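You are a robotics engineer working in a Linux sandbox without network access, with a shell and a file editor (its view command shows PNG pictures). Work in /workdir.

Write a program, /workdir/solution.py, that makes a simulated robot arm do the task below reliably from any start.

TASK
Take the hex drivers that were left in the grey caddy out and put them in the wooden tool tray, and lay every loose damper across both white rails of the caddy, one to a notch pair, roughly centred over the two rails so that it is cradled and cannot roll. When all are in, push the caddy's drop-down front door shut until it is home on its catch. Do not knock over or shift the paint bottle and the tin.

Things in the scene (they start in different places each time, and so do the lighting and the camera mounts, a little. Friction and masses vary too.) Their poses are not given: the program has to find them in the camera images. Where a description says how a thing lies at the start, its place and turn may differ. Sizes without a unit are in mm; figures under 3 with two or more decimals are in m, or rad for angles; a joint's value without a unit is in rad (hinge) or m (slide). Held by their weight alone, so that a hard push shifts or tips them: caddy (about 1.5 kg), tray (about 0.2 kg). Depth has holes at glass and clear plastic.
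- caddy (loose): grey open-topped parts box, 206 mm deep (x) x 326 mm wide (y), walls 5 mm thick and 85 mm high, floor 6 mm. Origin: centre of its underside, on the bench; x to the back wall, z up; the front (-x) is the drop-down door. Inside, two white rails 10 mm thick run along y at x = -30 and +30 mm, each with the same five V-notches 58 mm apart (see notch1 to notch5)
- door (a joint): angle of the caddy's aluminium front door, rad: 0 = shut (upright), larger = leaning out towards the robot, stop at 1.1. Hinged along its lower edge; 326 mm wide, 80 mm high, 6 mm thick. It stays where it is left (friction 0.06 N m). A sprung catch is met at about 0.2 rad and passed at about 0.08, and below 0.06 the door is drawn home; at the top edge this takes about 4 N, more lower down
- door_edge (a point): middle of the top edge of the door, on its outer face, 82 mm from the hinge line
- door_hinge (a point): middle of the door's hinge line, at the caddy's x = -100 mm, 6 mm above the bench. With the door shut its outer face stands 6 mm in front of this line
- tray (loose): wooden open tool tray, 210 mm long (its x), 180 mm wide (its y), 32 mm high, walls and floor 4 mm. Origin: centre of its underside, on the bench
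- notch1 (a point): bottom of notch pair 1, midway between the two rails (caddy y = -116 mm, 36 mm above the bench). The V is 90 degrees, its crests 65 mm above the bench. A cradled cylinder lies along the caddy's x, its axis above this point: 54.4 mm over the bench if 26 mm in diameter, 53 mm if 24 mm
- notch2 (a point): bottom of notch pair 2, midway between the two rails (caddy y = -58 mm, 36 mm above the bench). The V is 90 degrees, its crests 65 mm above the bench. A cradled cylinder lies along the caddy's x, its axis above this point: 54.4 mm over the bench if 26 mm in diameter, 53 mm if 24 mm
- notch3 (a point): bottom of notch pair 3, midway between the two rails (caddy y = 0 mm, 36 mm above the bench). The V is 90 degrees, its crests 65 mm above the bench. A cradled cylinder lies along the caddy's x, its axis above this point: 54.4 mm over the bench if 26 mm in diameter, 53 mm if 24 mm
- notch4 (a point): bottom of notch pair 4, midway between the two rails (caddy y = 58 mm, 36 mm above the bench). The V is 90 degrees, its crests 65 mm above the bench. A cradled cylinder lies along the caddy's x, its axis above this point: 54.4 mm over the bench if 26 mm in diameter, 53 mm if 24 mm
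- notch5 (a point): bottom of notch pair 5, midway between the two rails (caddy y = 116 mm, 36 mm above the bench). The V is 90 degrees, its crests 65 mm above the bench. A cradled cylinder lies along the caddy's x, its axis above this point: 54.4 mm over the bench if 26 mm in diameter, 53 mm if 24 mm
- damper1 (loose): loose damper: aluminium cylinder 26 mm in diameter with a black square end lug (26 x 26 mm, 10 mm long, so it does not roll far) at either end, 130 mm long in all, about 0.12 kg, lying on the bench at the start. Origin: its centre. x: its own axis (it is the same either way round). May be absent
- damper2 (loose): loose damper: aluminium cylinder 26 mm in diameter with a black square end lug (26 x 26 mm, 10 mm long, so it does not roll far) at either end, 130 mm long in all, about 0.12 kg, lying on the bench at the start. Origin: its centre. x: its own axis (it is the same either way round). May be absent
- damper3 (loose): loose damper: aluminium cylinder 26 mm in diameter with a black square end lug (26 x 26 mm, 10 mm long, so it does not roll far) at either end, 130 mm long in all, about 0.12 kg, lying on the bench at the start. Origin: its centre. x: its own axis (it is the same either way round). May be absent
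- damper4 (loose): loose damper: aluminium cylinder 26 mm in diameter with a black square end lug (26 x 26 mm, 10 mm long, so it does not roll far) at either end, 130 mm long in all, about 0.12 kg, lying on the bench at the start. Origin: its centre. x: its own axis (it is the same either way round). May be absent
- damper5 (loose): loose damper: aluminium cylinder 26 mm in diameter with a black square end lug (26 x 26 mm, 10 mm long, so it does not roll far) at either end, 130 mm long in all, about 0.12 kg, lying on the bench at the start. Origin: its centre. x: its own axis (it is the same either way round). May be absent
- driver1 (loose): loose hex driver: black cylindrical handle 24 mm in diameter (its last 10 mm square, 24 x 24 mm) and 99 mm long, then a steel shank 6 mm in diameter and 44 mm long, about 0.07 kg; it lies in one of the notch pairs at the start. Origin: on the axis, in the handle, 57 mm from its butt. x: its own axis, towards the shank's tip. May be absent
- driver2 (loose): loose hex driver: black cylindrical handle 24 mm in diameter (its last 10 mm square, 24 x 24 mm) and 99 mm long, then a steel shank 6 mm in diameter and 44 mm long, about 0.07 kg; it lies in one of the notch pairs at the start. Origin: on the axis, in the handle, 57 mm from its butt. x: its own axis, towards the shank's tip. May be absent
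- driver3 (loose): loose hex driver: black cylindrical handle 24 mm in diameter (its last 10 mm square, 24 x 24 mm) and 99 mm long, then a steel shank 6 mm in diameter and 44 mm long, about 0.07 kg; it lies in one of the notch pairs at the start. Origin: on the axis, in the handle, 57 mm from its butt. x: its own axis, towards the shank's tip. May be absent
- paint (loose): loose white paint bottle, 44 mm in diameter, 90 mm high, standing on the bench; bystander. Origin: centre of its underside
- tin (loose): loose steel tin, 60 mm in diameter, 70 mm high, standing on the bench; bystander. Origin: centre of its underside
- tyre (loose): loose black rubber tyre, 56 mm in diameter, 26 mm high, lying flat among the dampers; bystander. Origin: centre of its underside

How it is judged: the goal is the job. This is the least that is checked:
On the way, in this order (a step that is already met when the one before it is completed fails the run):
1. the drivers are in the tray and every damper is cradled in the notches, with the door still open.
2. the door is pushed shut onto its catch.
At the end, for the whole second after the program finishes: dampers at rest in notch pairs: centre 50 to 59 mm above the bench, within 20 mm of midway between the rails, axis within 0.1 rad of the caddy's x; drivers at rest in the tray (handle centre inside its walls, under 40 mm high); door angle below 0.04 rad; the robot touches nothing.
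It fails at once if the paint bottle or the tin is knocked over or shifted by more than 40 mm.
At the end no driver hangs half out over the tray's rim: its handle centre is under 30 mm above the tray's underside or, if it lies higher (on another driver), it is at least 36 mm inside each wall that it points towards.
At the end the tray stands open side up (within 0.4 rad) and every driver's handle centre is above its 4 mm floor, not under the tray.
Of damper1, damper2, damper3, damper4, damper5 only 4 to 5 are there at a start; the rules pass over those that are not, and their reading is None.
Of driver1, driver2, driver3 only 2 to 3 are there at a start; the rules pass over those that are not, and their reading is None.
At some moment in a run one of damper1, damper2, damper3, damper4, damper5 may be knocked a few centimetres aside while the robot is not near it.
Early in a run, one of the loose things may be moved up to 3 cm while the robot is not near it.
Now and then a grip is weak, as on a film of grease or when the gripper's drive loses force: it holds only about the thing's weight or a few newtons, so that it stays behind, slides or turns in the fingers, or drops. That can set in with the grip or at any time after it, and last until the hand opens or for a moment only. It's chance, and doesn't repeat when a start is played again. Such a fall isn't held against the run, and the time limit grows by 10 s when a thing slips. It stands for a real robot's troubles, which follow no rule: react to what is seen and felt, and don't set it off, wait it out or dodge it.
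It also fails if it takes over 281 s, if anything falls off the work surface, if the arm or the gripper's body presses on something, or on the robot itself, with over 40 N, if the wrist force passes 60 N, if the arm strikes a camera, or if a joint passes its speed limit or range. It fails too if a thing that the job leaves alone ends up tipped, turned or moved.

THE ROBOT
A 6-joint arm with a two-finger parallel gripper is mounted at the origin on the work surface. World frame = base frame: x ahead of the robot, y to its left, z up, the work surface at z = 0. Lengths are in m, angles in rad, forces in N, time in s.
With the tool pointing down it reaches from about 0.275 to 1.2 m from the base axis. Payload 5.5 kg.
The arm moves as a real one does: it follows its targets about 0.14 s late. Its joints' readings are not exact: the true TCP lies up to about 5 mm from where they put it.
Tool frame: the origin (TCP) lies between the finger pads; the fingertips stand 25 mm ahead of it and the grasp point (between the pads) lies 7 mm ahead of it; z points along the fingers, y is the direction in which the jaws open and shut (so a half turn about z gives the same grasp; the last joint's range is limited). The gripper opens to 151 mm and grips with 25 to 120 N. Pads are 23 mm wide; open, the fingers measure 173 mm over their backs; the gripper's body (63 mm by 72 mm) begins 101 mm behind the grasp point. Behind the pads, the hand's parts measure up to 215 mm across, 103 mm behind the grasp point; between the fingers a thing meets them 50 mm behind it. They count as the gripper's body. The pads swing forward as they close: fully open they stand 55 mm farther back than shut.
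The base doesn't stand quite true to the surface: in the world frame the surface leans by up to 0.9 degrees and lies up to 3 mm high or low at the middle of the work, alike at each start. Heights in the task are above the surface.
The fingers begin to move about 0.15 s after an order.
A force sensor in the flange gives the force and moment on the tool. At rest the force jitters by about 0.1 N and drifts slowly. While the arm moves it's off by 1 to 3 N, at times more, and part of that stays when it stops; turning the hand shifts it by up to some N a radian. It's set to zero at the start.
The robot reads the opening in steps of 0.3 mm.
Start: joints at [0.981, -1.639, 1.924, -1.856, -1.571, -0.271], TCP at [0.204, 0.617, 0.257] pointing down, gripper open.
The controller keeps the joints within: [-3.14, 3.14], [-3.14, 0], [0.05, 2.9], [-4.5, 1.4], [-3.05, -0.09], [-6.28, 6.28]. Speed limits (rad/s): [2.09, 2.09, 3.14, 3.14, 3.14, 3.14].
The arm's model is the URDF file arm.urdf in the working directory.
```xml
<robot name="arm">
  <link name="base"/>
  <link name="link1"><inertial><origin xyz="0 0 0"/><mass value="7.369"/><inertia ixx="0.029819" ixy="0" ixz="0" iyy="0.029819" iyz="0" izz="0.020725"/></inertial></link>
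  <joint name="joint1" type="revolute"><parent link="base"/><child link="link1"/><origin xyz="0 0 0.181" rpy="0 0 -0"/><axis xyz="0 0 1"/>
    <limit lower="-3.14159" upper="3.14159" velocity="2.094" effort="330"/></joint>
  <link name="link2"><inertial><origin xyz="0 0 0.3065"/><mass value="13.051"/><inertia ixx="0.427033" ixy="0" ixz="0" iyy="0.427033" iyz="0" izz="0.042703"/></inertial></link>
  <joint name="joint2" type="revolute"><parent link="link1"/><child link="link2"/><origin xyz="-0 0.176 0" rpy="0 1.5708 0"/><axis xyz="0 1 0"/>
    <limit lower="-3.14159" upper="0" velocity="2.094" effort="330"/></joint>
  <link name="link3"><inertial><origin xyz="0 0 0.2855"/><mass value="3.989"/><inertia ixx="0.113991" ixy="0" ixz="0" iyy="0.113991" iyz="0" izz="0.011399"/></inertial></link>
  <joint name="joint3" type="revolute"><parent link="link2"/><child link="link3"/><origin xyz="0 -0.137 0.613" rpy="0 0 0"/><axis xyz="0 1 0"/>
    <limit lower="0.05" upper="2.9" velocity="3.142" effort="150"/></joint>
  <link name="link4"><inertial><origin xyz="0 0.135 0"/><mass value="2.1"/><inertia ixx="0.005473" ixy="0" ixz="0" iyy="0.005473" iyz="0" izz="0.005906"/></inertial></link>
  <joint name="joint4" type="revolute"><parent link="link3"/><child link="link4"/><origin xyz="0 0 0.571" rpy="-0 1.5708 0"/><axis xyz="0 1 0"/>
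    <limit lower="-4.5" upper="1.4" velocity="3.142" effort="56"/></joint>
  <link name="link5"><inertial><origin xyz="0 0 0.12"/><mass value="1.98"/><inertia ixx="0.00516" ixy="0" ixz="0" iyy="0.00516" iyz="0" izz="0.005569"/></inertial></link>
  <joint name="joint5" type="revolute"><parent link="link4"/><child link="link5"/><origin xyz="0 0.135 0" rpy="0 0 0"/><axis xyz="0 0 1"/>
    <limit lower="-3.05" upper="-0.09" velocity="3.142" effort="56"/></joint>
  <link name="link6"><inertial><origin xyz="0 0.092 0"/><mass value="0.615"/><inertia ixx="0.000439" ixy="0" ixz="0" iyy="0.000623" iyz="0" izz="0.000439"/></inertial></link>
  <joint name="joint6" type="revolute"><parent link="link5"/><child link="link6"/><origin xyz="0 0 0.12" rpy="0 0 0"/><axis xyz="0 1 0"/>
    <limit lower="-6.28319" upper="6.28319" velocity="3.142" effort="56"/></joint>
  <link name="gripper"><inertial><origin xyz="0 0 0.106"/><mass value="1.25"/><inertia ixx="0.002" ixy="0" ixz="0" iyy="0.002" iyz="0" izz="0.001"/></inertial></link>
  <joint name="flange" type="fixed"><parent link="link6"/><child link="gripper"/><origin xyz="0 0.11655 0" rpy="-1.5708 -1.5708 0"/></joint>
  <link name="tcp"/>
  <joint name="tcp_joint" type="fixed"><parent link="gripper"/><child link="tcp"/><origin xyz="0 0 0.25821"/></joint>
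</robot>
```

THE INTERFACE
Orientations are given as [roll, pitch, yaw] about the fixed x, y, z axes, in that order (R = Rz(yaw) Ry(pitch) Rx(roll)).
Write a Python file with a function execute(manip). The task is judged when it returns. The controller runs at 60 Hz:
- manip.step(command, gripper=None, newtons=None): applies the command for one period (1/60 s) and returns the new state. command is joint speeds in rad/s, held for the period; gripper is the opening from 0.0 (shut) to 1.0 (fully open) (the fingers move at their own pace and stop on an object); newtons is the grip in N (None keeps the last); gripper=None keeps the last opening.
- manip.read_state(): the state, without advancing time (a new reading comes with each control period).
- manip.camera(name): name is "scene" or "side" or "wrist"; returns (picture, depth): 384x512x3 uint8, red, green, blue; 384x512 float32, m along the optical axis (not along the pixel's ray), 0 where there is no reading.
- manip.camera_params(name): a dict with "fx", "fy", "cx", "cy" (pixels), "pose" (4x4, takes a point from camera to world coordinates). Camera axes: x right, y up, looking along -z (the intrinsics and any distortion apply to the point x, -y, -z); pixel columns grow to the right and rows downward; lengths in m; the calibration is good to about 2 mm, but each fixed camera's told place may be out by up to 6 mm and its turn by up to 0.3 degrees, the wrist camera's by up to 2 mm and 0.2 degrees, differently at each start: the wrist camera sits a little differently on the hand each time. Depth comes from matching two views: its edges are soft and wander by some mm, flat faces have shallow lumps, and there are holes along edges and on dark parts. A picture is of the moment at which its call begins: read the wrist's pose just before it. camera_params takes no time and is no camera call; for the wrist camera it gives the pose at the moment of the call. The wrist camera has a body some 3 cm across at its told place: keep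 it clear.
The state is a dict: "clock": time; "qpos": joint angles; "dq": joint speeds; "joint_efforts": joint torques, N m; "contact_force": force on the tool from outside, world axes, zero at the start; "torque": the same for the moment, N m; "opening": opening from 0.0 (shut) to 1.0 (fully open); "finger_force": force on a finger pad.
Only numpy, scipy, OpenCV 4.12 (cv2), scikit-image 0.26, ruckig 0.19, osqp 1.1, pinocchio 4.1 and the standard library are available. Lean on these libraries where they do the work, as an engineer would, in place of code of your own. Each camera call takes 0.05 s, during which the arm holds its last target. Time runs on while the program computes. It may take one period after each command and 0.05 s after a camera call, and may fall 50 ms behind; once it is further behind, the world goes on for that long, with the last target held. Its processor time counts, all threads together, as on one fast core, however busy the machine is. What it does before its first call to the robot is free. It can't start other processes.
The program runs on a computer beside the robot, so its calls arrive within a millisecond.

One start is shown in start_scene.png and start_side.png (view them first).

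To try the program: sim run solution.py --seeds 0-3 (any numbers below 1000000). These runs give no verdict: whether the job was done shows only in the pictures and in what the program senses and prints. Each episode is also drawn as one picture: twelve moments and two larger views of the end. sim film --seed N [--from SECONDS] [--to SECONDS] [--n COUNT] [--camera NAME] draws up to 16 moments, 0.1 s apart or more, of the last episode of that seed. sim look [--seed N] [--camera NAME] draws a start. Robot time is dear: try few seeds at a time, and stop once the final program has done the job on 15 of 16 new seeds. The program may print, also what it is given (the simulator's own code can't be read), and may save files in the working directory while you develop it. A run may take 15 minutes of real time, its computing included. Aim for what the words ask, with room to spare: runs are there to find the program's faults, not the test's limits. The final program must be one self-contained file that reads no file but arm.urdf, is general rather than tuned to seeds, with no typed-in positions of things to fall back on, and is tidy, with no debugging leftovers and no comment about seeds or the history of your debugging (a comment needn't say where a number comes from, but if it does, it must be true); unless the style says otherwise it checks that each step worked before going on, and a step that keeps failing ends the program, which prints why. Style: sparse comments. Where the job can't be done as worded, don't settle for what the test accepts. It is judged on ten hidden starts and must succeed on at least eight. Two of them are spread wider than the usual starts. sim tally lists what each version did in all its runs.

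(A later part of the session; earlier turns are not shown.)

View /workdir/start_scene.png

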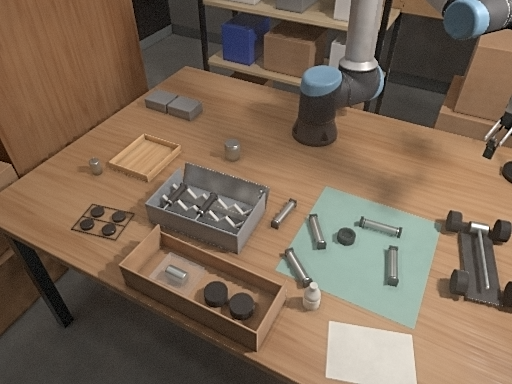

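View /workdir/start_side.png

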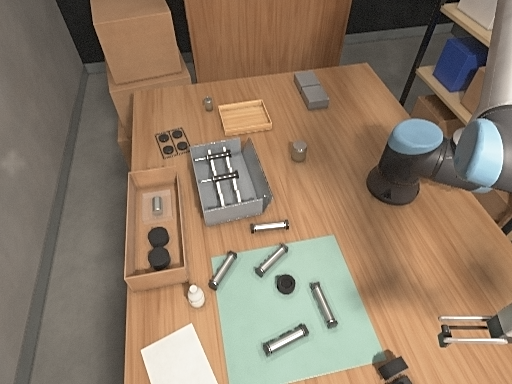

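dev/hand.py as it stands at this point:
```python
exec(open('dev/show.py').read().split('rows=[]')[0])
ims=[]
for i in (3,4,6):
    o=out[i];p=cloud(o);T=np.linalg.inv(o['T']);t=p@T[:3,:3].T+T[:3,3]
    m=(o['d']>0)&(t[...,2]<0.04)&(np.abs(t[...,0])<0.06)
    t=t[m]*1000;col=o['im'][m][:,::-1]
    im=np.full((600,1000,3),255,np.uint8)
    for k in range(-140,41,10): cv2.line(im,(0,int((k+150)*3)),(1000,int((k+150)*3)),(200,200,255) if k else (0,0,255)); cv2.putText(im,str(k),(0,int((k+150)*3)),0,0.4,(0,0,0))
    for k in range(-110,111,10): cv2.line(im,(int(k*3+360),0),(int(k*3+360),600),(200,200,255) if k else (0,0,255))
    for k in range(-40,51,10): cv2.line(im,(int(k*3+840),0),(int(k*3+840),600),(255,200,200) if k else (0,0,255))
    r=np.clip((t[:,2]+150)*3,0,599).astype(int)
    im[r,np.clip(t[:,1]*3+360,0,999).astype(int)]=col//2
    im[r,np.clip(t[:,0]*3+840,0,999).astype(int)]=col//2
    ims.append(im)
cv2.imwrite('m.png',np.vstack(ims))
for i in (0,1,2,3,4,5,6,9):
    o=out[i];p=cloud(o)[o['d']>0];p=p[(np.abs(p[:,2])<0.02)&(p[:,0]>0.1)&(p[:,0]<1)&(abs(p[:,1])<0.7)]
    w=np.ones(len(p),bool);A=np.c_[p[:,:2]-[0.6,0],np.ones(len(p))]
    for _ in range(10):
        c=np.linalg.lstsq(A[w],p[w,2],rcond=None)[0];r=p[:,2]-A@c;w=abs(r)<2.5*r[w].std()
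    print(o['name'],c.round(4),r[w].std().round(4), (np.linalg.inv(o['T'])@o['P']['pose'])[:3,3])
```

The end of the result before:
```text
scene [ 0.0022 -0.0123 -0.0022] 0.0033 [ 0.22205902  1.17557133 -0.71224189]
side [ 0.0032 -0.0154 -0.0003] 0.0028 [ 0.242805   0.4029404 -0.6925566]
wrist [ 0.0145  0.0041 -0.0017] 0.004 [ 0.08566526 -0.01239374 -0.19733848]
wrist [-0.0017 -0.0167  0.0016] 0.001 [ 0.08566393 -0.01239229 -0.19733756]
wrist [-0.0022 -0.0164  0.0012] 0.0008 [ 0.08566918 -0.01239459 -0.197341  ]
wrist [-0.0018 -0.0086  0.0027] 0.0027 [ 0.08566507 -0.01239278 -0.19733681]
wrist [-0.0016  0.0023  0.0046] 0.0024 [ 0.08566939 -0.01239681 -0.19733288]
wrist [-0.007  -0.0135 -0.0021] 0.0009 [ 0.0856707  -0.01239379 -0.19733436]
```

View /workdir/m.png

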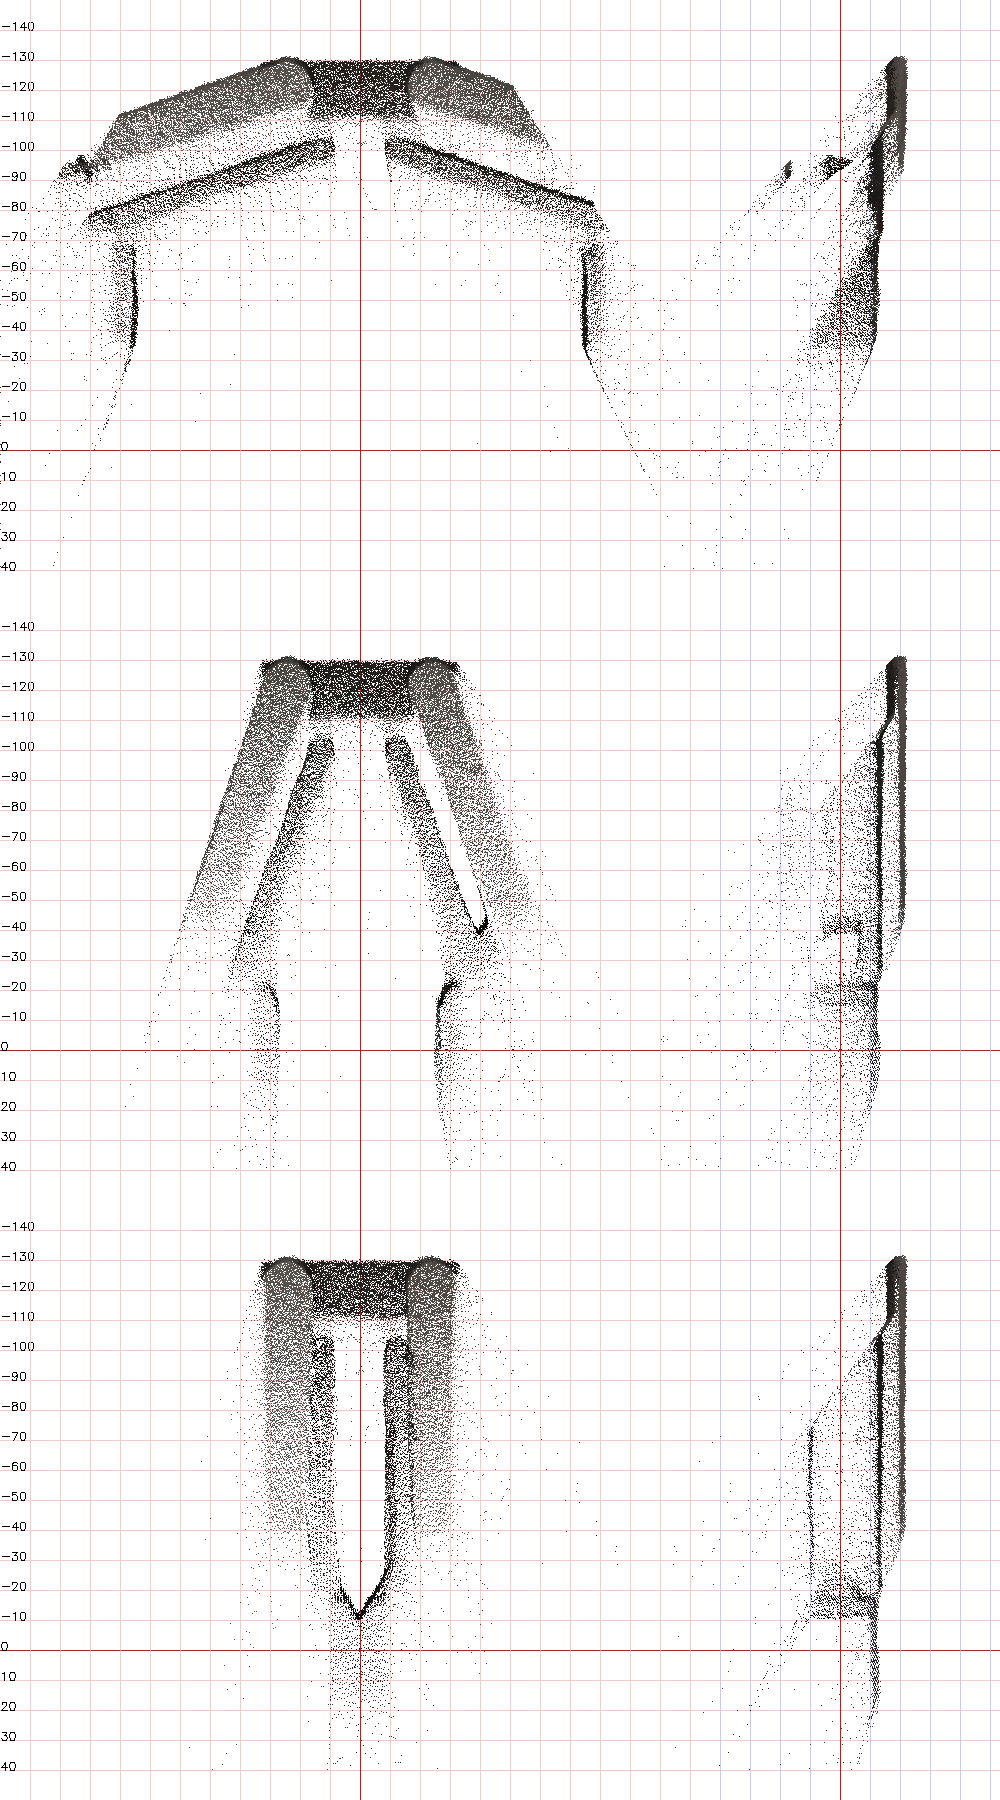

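```bash
cd /workdir; for s in $(seq 10 33); do sim look --seed $s --camera side >/dev/null; done; ls pics | head -5; python -c "
import cv2,numpy as np,glob
ims=[cv2.resize(cv2.imread(glob.glob(f'pics/look_{i}*.png')[0])[70:384,90:420],None,fx=1.3,fy=1.3) for i in range(10,34)]
for k,n in ((0,'m'),(12,'m2')):
  cv2.imwrite(n+'.png',np.vstack([np.hstack(ims[k+i:k+i+4]) for i in (0,4,8)]))"
```

View /workdir/m.png

View /workdir/m2.png

```text
film_1_3.png
look_1.png
look_10.png
look_11.png
look_12.png
Traceback (most recent call last):
  File "<string>", line 3, in <module>
    ims=[cv2.resize(cv2.imread(glob.glob(f'pics/look_{i}*.png')[0])[70:384,90:420],None,fx=1.3,fy=1.3) for i in range(10,34)]
                               ~~~~~~~~~~~~~~~~~~~~~~~~~~~~~~~~^^^
IndexError: list index out of range
```

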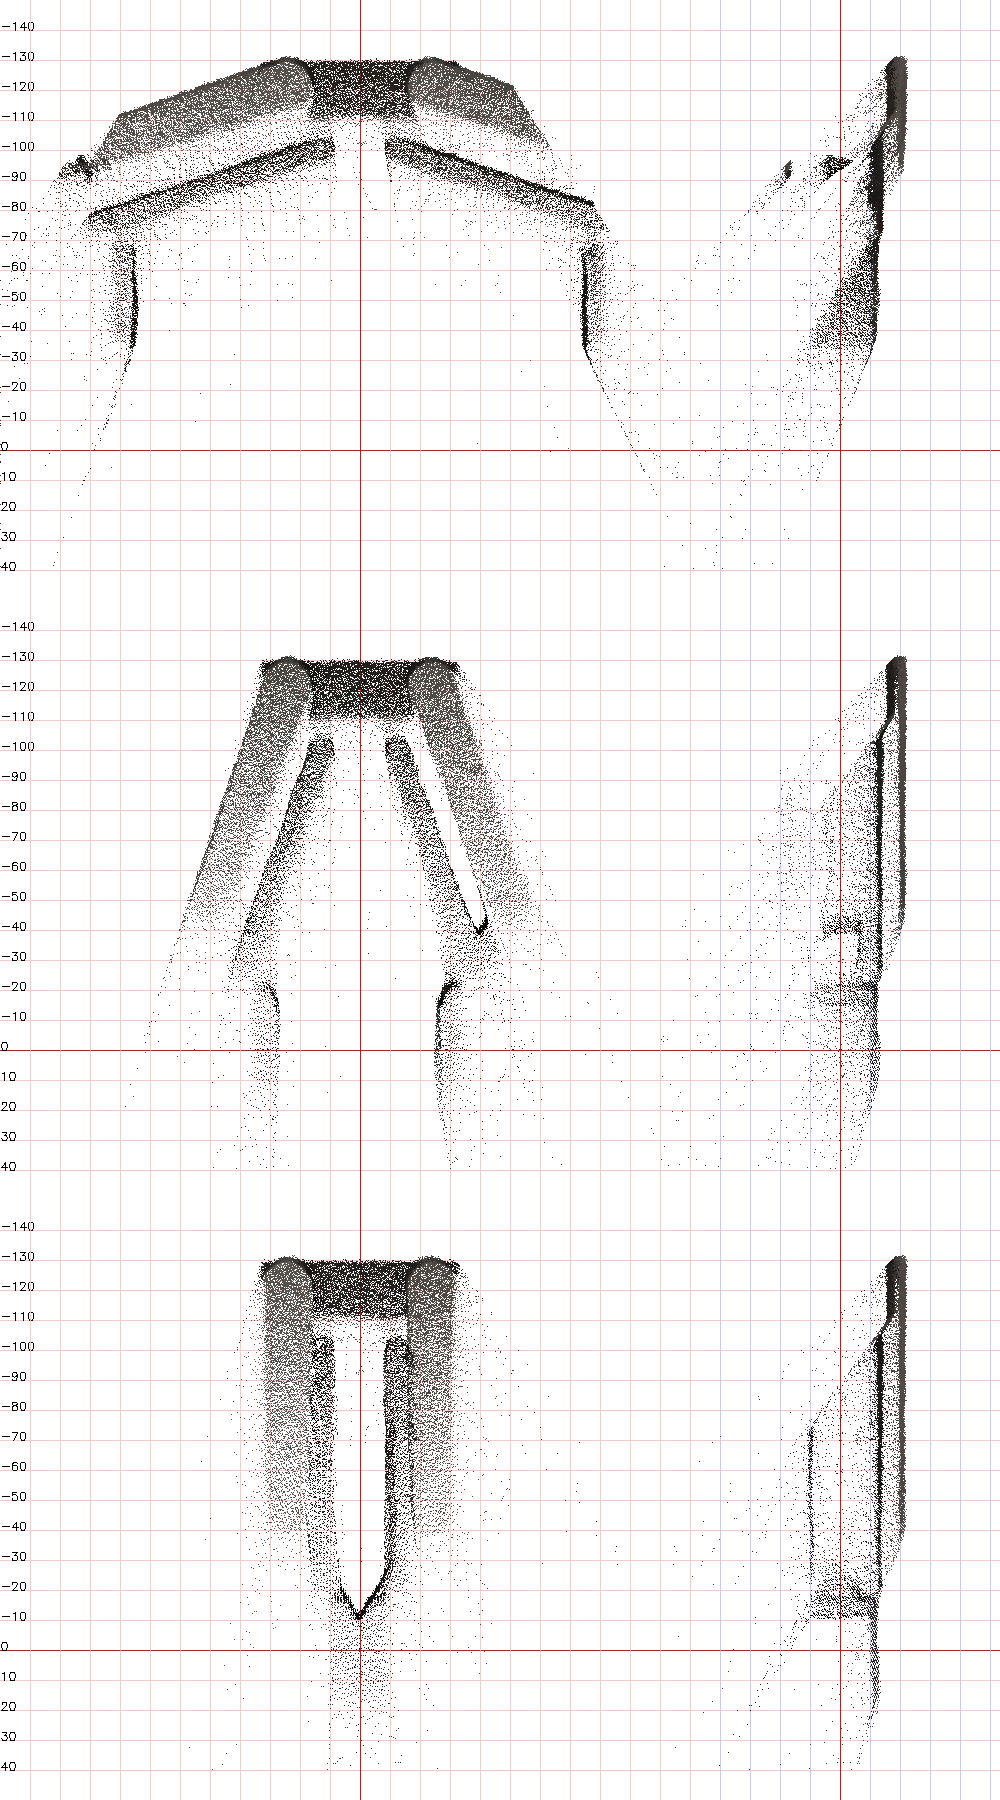

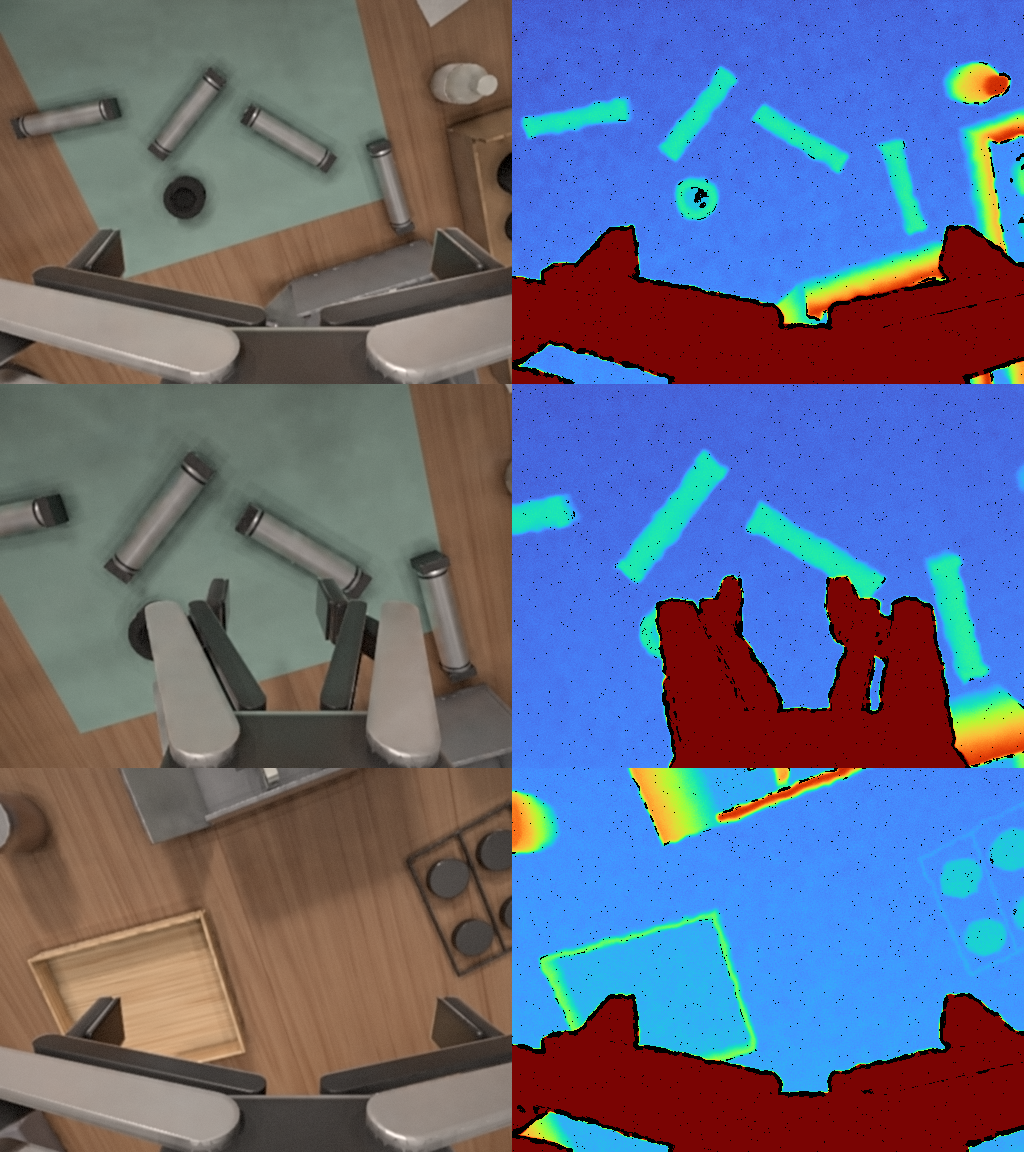

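```bash
cd /workdir; ls -ltr pics; sim look --seed 34 --camera side
```

```text
total 10260
-rw-r--r-- 1 agent agent  291965 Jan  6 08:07 look_1.png
-rw-r--r-- 1 agent agent  297180 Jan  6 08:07 look_2.png
-rw-r--r-- 1 agent agent  293110 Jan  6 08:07 look_3.png
-rw-r--r-- 1 agent agent  293577 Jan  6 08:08 look_4.png
-rw-r--r-- 1 agent agent  296747 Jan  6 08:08 look_5.png
-rw-r--r-- 1 agent agent  302936 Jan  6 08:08 look_6.png
-rw-r--r-- 1 agent agent 1954230 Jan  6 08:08 film_1_3.png
-rw-r--r-- 1 agent agent  276646 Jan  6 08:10 look_7.png
-rw-r--r-- 1 agent agent  281358 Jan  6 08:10 look_8.png
-rw-r--r-- 1 agent agent  282296 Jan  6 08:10 look_9.png
-rw-r--r-- 1 agent agent  275747 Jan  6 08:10 look_10.png
-rw-r--r-- 1 agent agent  277294 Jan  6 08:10 look_11.png
-rw-r--r-- 1 agent agent  274265 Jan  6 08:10 look_12.png
-rw-r--r-- 1 agent agent  277928 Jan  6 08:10 look_13.png
-rw-r--r-- 1 agent agent  280102 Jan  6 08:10 look_14.png
-rw-r--r-- 1 agent agent  281897 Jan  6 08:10 look_15.png
-rw-r--r-- 1 agent agent  278350 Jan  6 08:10 look_16.png
-rw-r--r-- 1 agent agent  282263 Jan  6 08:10 look_17.png
-rw-r--r-- 1 agent agent  285249 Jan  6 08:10 look_18.png
-rw-r--r-- 1 agent agent  278004 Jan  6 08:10 look_19.png
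-rw-r--r-- 1 agent agent  285796 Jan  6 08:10 look_20.png
-rw-r--r-- 1 agent agent  282627 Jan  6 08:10 look_21.png
-rw-r--r-- 1 agent agent  281020 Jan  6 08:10 look_22.png
-rw-r--r-- 1 agent agent  277339 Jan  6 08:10 look_23.png
-rw-r--r-- 1 agent agent  282862 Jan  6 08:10 look_24.png
-rw-r--r-- 1 agent agent  280375 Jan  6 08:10 look_25.png
-rw-r--r-- 1 agent agent  280115 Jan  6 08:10 look_26.png
-rw-r--r-- 1 agent agent  278615 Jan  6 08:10 look_27.png
-rw-r--r-- 1 agent agent  277669 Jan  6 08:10 look_28.png
-rw-r--r-- 1 agent agent  282770 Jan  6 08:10 look_29.png
-rw-r--r-- 1 agent agent  281927 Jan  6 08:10 look_30.png
picture: /workdir/pics/look_31.png
```

```bash
cd /workdir; python -c "
import cv2,numpy as np,glob
ims=[cv2.resize(cv2.imread(f'pics/look_{i}.png')[70:384,90:420],None,fx=1.3,fy=1.3) for i in range(7,31)]
for i,im in enumerate(ims): cv2.putText(im,str(i+10),(5,25),0,0.8,(0,255,255),2)
for k,n in ((0,'m'),(12,'m2')):
  cv2.imwrite(n+'.png',np.vstack([np.hstack(ims[k+i:k+i+4]) for i in (0,4,8)]))"
```

View /workdir/m.png

View /workdir/m2.png

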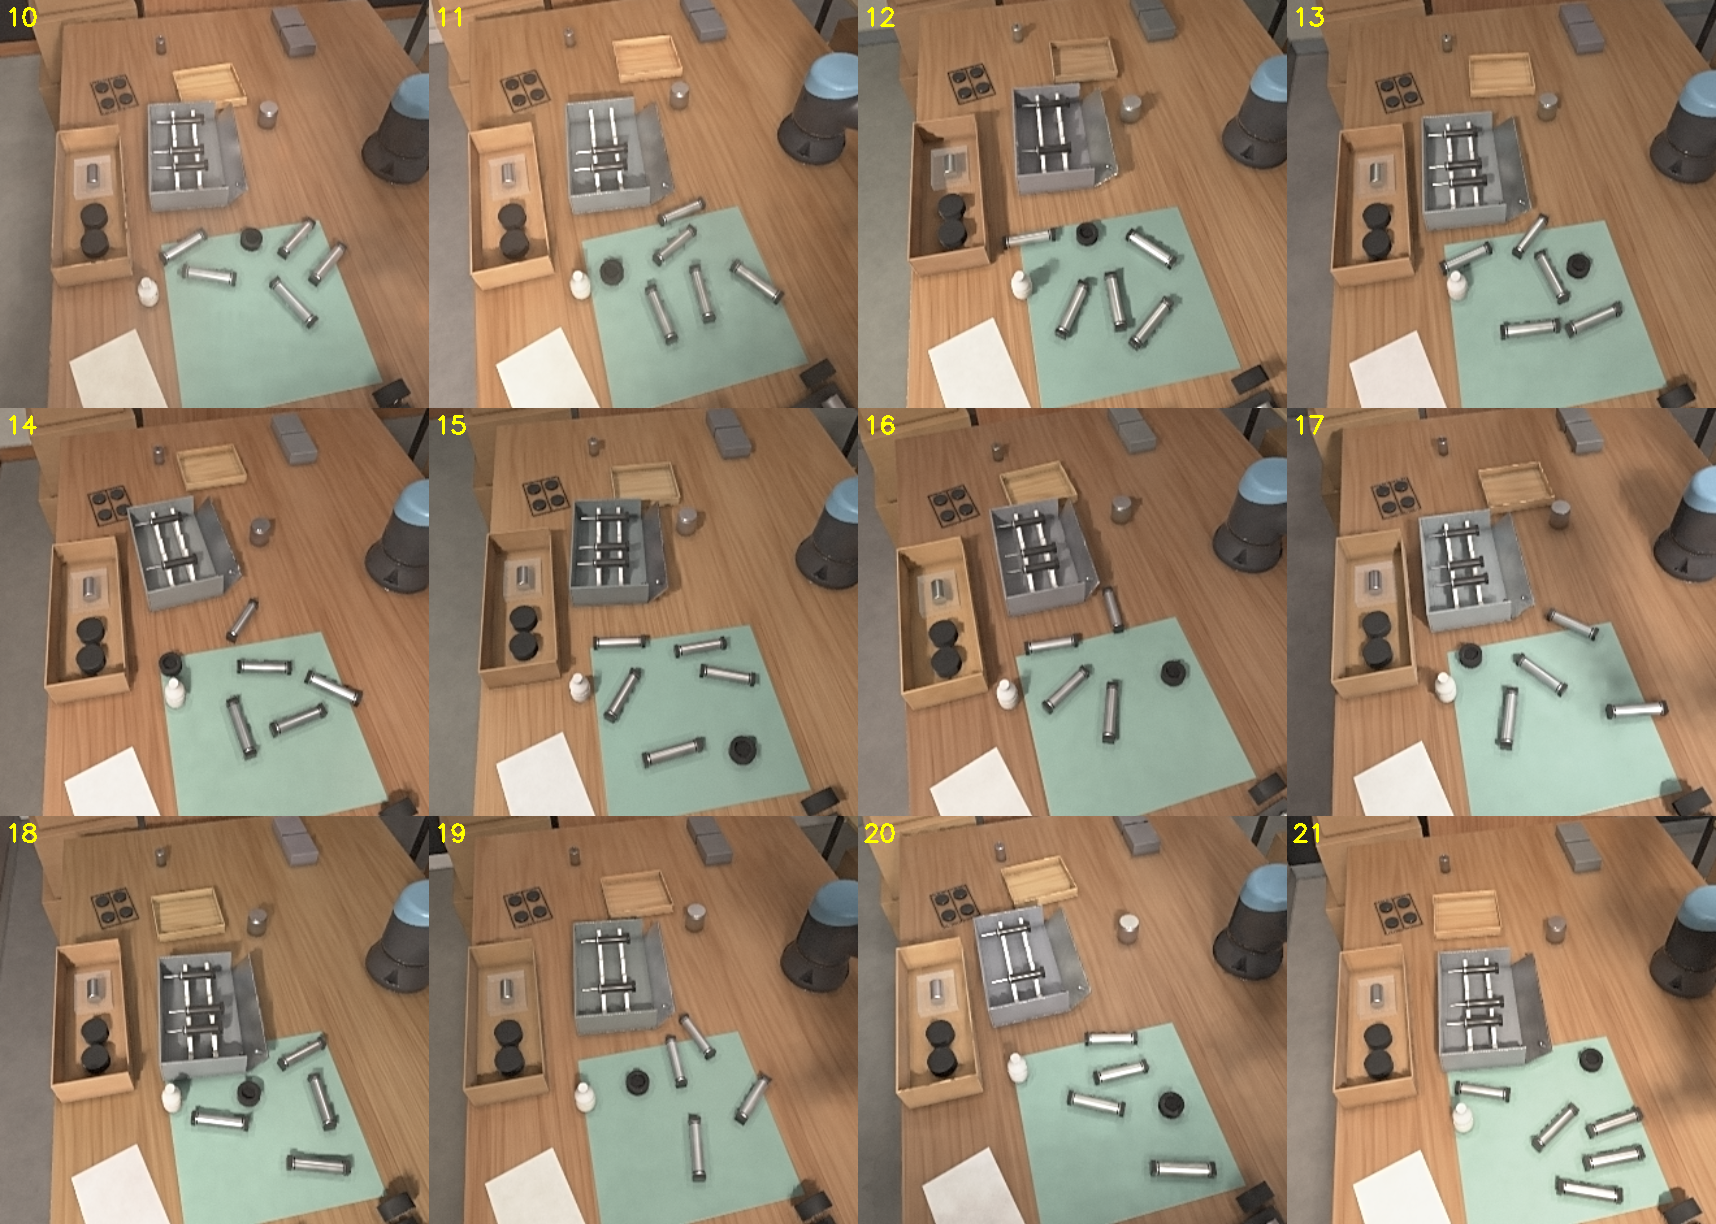

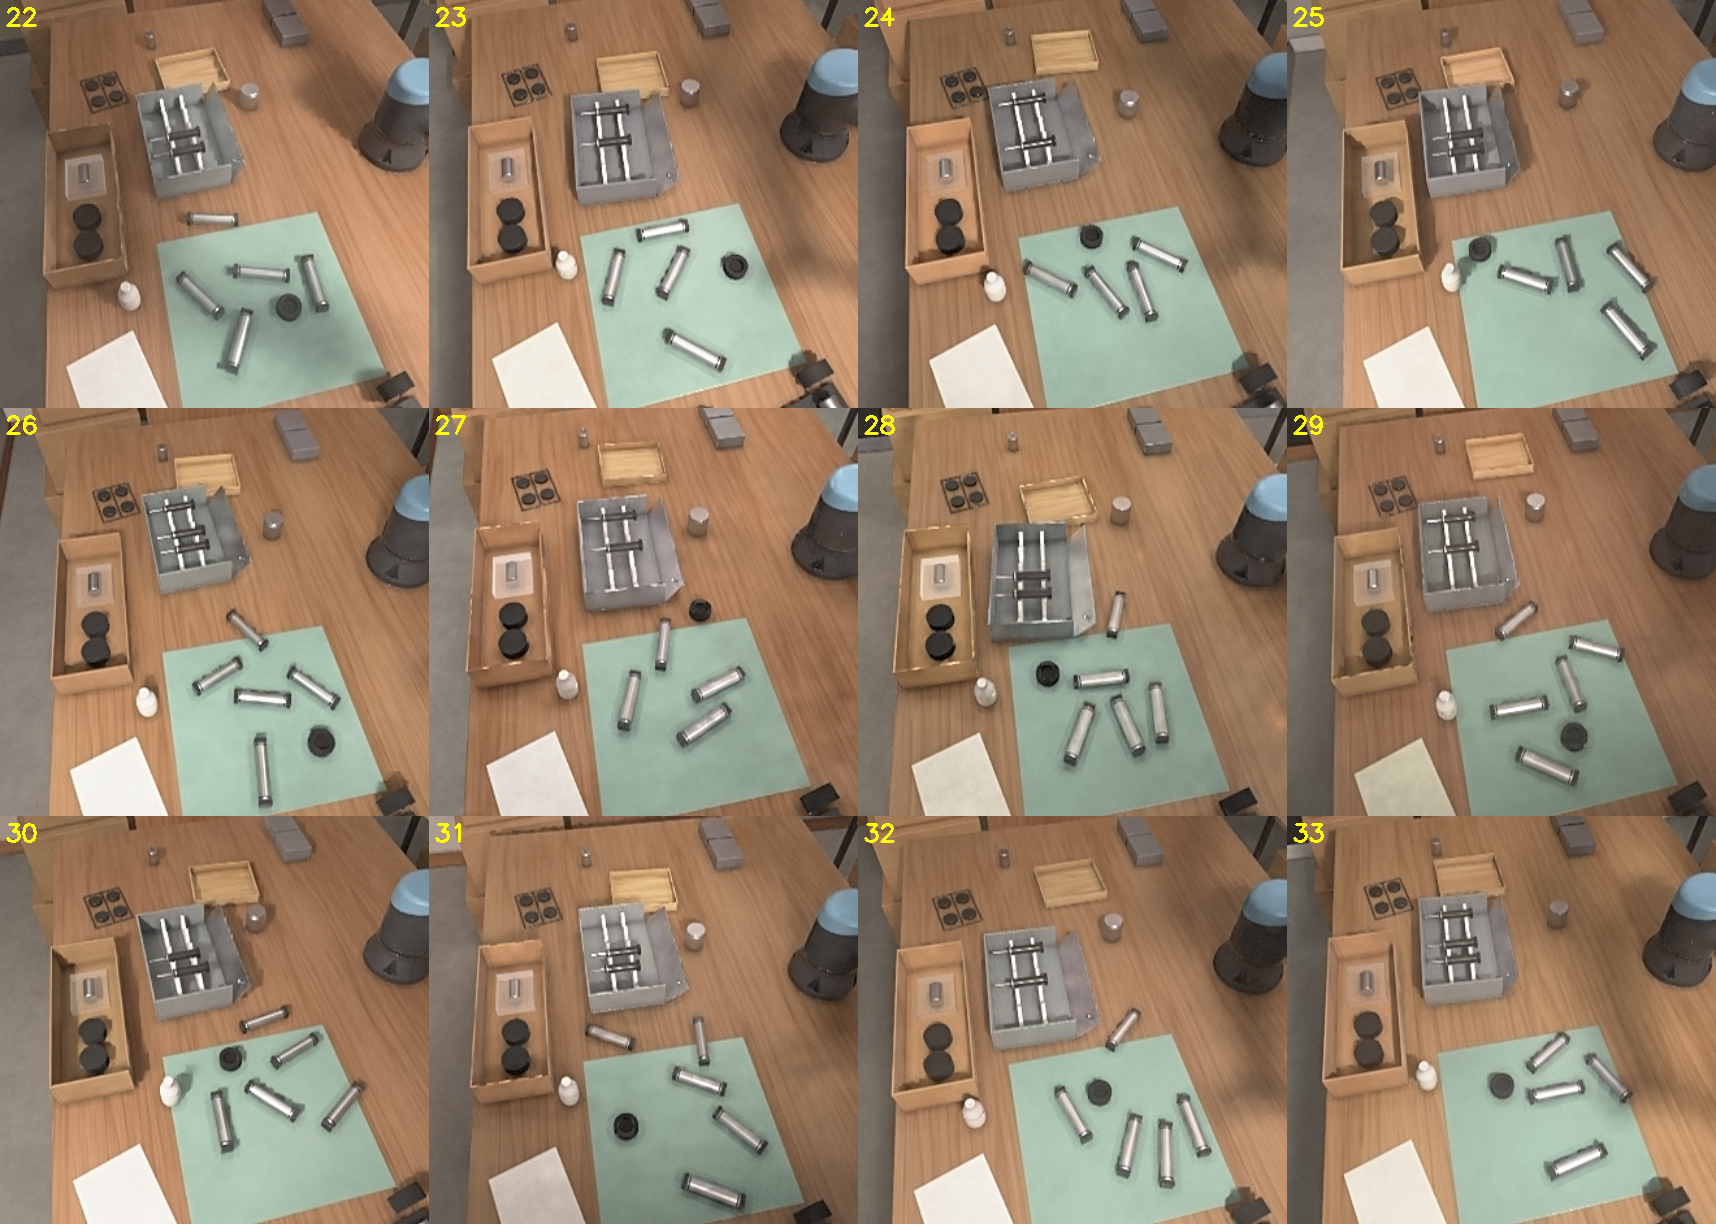

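```bash
cd /workdir; cat > dev/t1.py <<'E'
exec(open('dev/show.py').read().split('rows=[]')[0])
import time
from scipy.spatial import cKDTree
qc=np.array([l[0] for l in log]);qm=np.array([l[1]['qpos'] for l in log]);f=np.array([l[1]['contact_force'] for l in log])
from scipy.signal import lfilter
best=[]
for d in range(9):
  for a in np.arange(0,0.92,0.02):
    x=np.r_[np.repeat(qc[:1,0],d),qc[:150-d,0]]-qc[0,0]; y=lfilter([1-a],[1,-a],x)+qc[0,0]; best.append((np.abs(y-qm[:150,0]).max(),d,a))
print(sorted(best)[:3]); print(f[159:318:8].round(1).T)
ims=[]
for i in (3,4,5,9):
    o=out[i];t0=time.time();d=o['d'];ok=(d>0).astype(np.float32)
    p=cloud(o); 
    sg=1.5
    ds=cv2.GaussianBlur(d,(0,0),sg)/np.maximum(cv2.GaussianBlur(ok,(0,0),sg),1e-3)
    ps=cloud(dict(o,d=ds)); n=np.cross(np.gradient(ps,axis=0),np.gradient(ps,axis=1)); ar=np.linalg.norm(n,axis=-1); n/=ar[...,None]+1e-12
    ray=np.array(o['P']['pose'])[:3,3]-ps; ray/=np.linalg.norm(ray,axis=-1,keepdims=True)+1e-9; c=(n*ray).sum(-1)
    m=(d>0)&(ps[...,2]>0.012)&(ps[...,2]<0.12)&(c>0.5)
    v=ps[m]-0.0115*n[m]; cnt=cKDTree(v).query_ball_point(v,0.003,return_length=True)*(d[m]/o['P']['fx'])**2/(np.pi*0.003**2)
    print(len(v),time.time()-t0)
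    a=np.zeros(d.shape);a[m]=cnt
    ims.append(cv2.applyColorMap(np.clip(a*60,0,255).astype(np.uint8),cv2.COLORMAP_TURBO))
    if i==3: P3=p[d>0]
cv2.imwrite('m.png',cv2.resize(np.vstack([np.hstack(ims[:2]),np.hstack(ims[2:])]),None,fx=1.5,fy=1.5))
E
python dev/t1.py
```

View /workdir/m.png

```text
[(np.float64(0.0016668639999447565), 3, np.float64(0.8200000000000001)), (np.float64(0.0019165080377962496), 4, np.float64(0.78)), (np.float64(0.002574853404036681), 5, np.float64(0.72))]
[[-0.4 -1.1 -0.7 -0.2 -0.7 -0.2 -0.9  0.2  0.6 -0.2  0.6 -1.4 -0.4  0.2
  -0.6 -0.6 -0.9 -0.4 -0.4 -0.5]
 [-0.2 -0.3 -0.8 -0.9 -1.1 -0.6 -0.7  0.2 -0.5 -0.9 -0.1 -1.8 -0.3 -0.6
   0.   0.6  0.2 -0.1  0.1  0.1]
 [-1.2 -1.  -0.9 -0.5 -0.7 -0.3 -0.6 -0.7 -0.5 -0.3 -0.7 -1.5 -0.6 -0.3
  -1.  -0.3 -1.  -0.7 -0.9 -0.5]]
10880 0.06993508338928223
13384 0.07213997840881348
21424 0.06541943550109863
10413 0.043665409088134766
```

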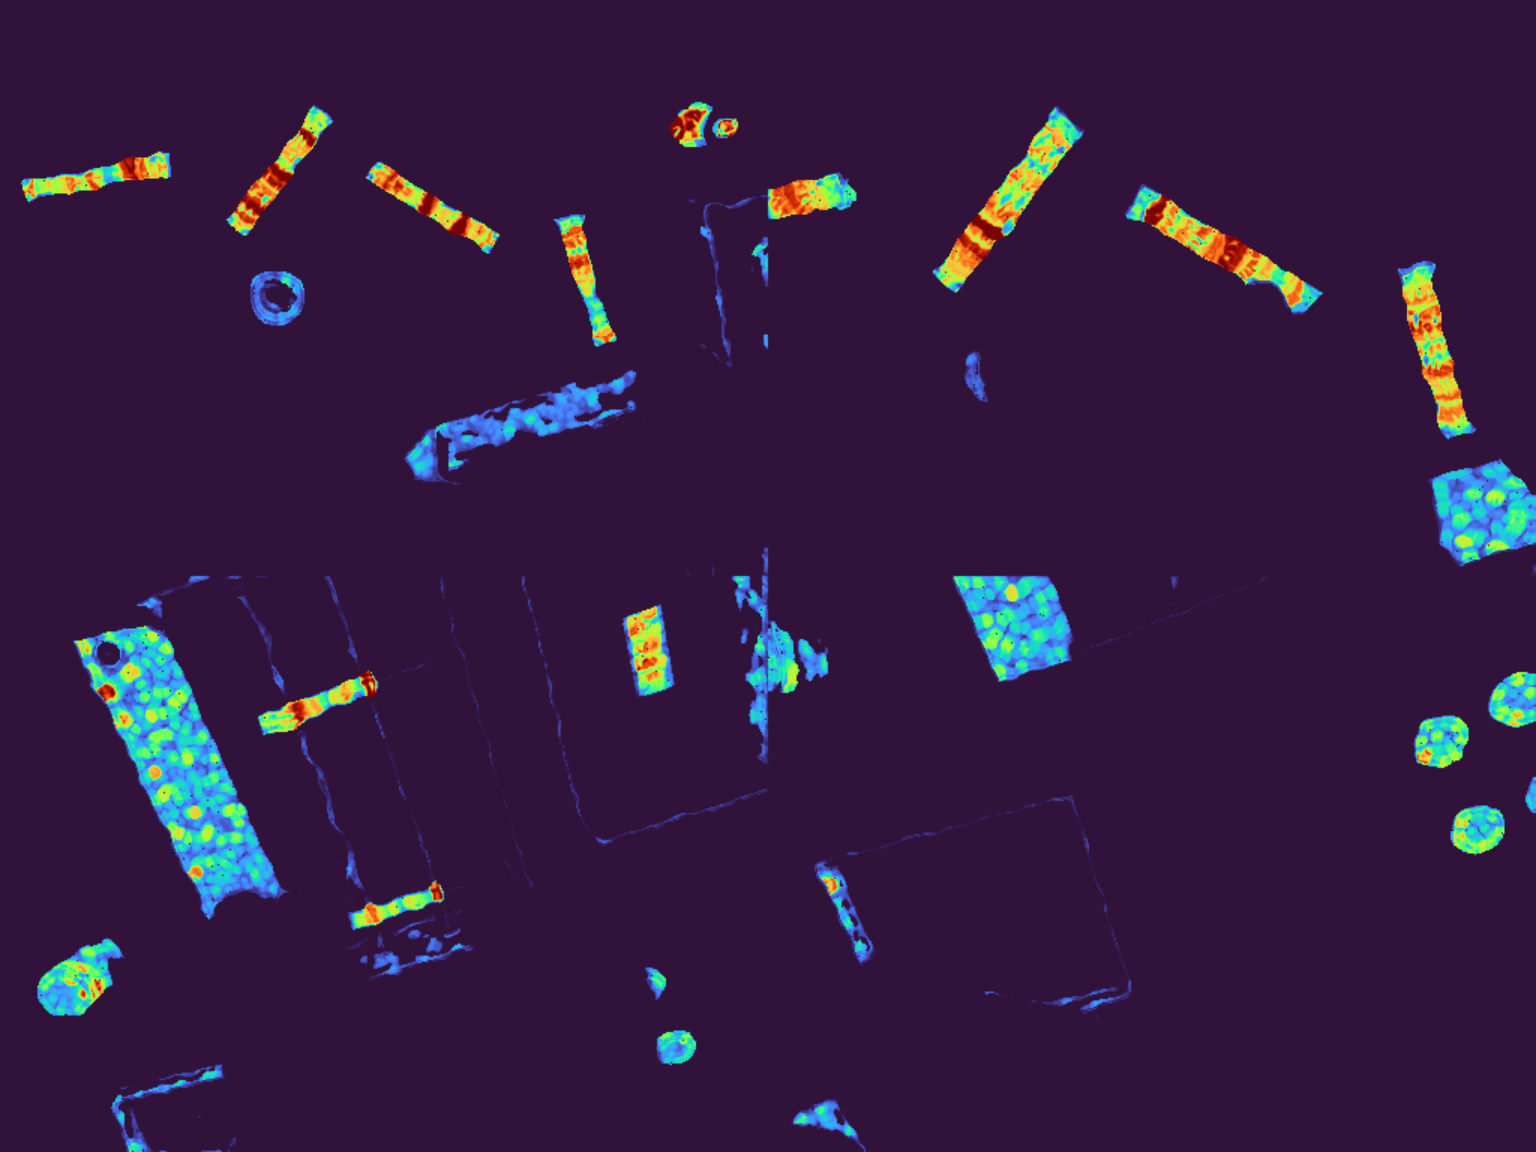

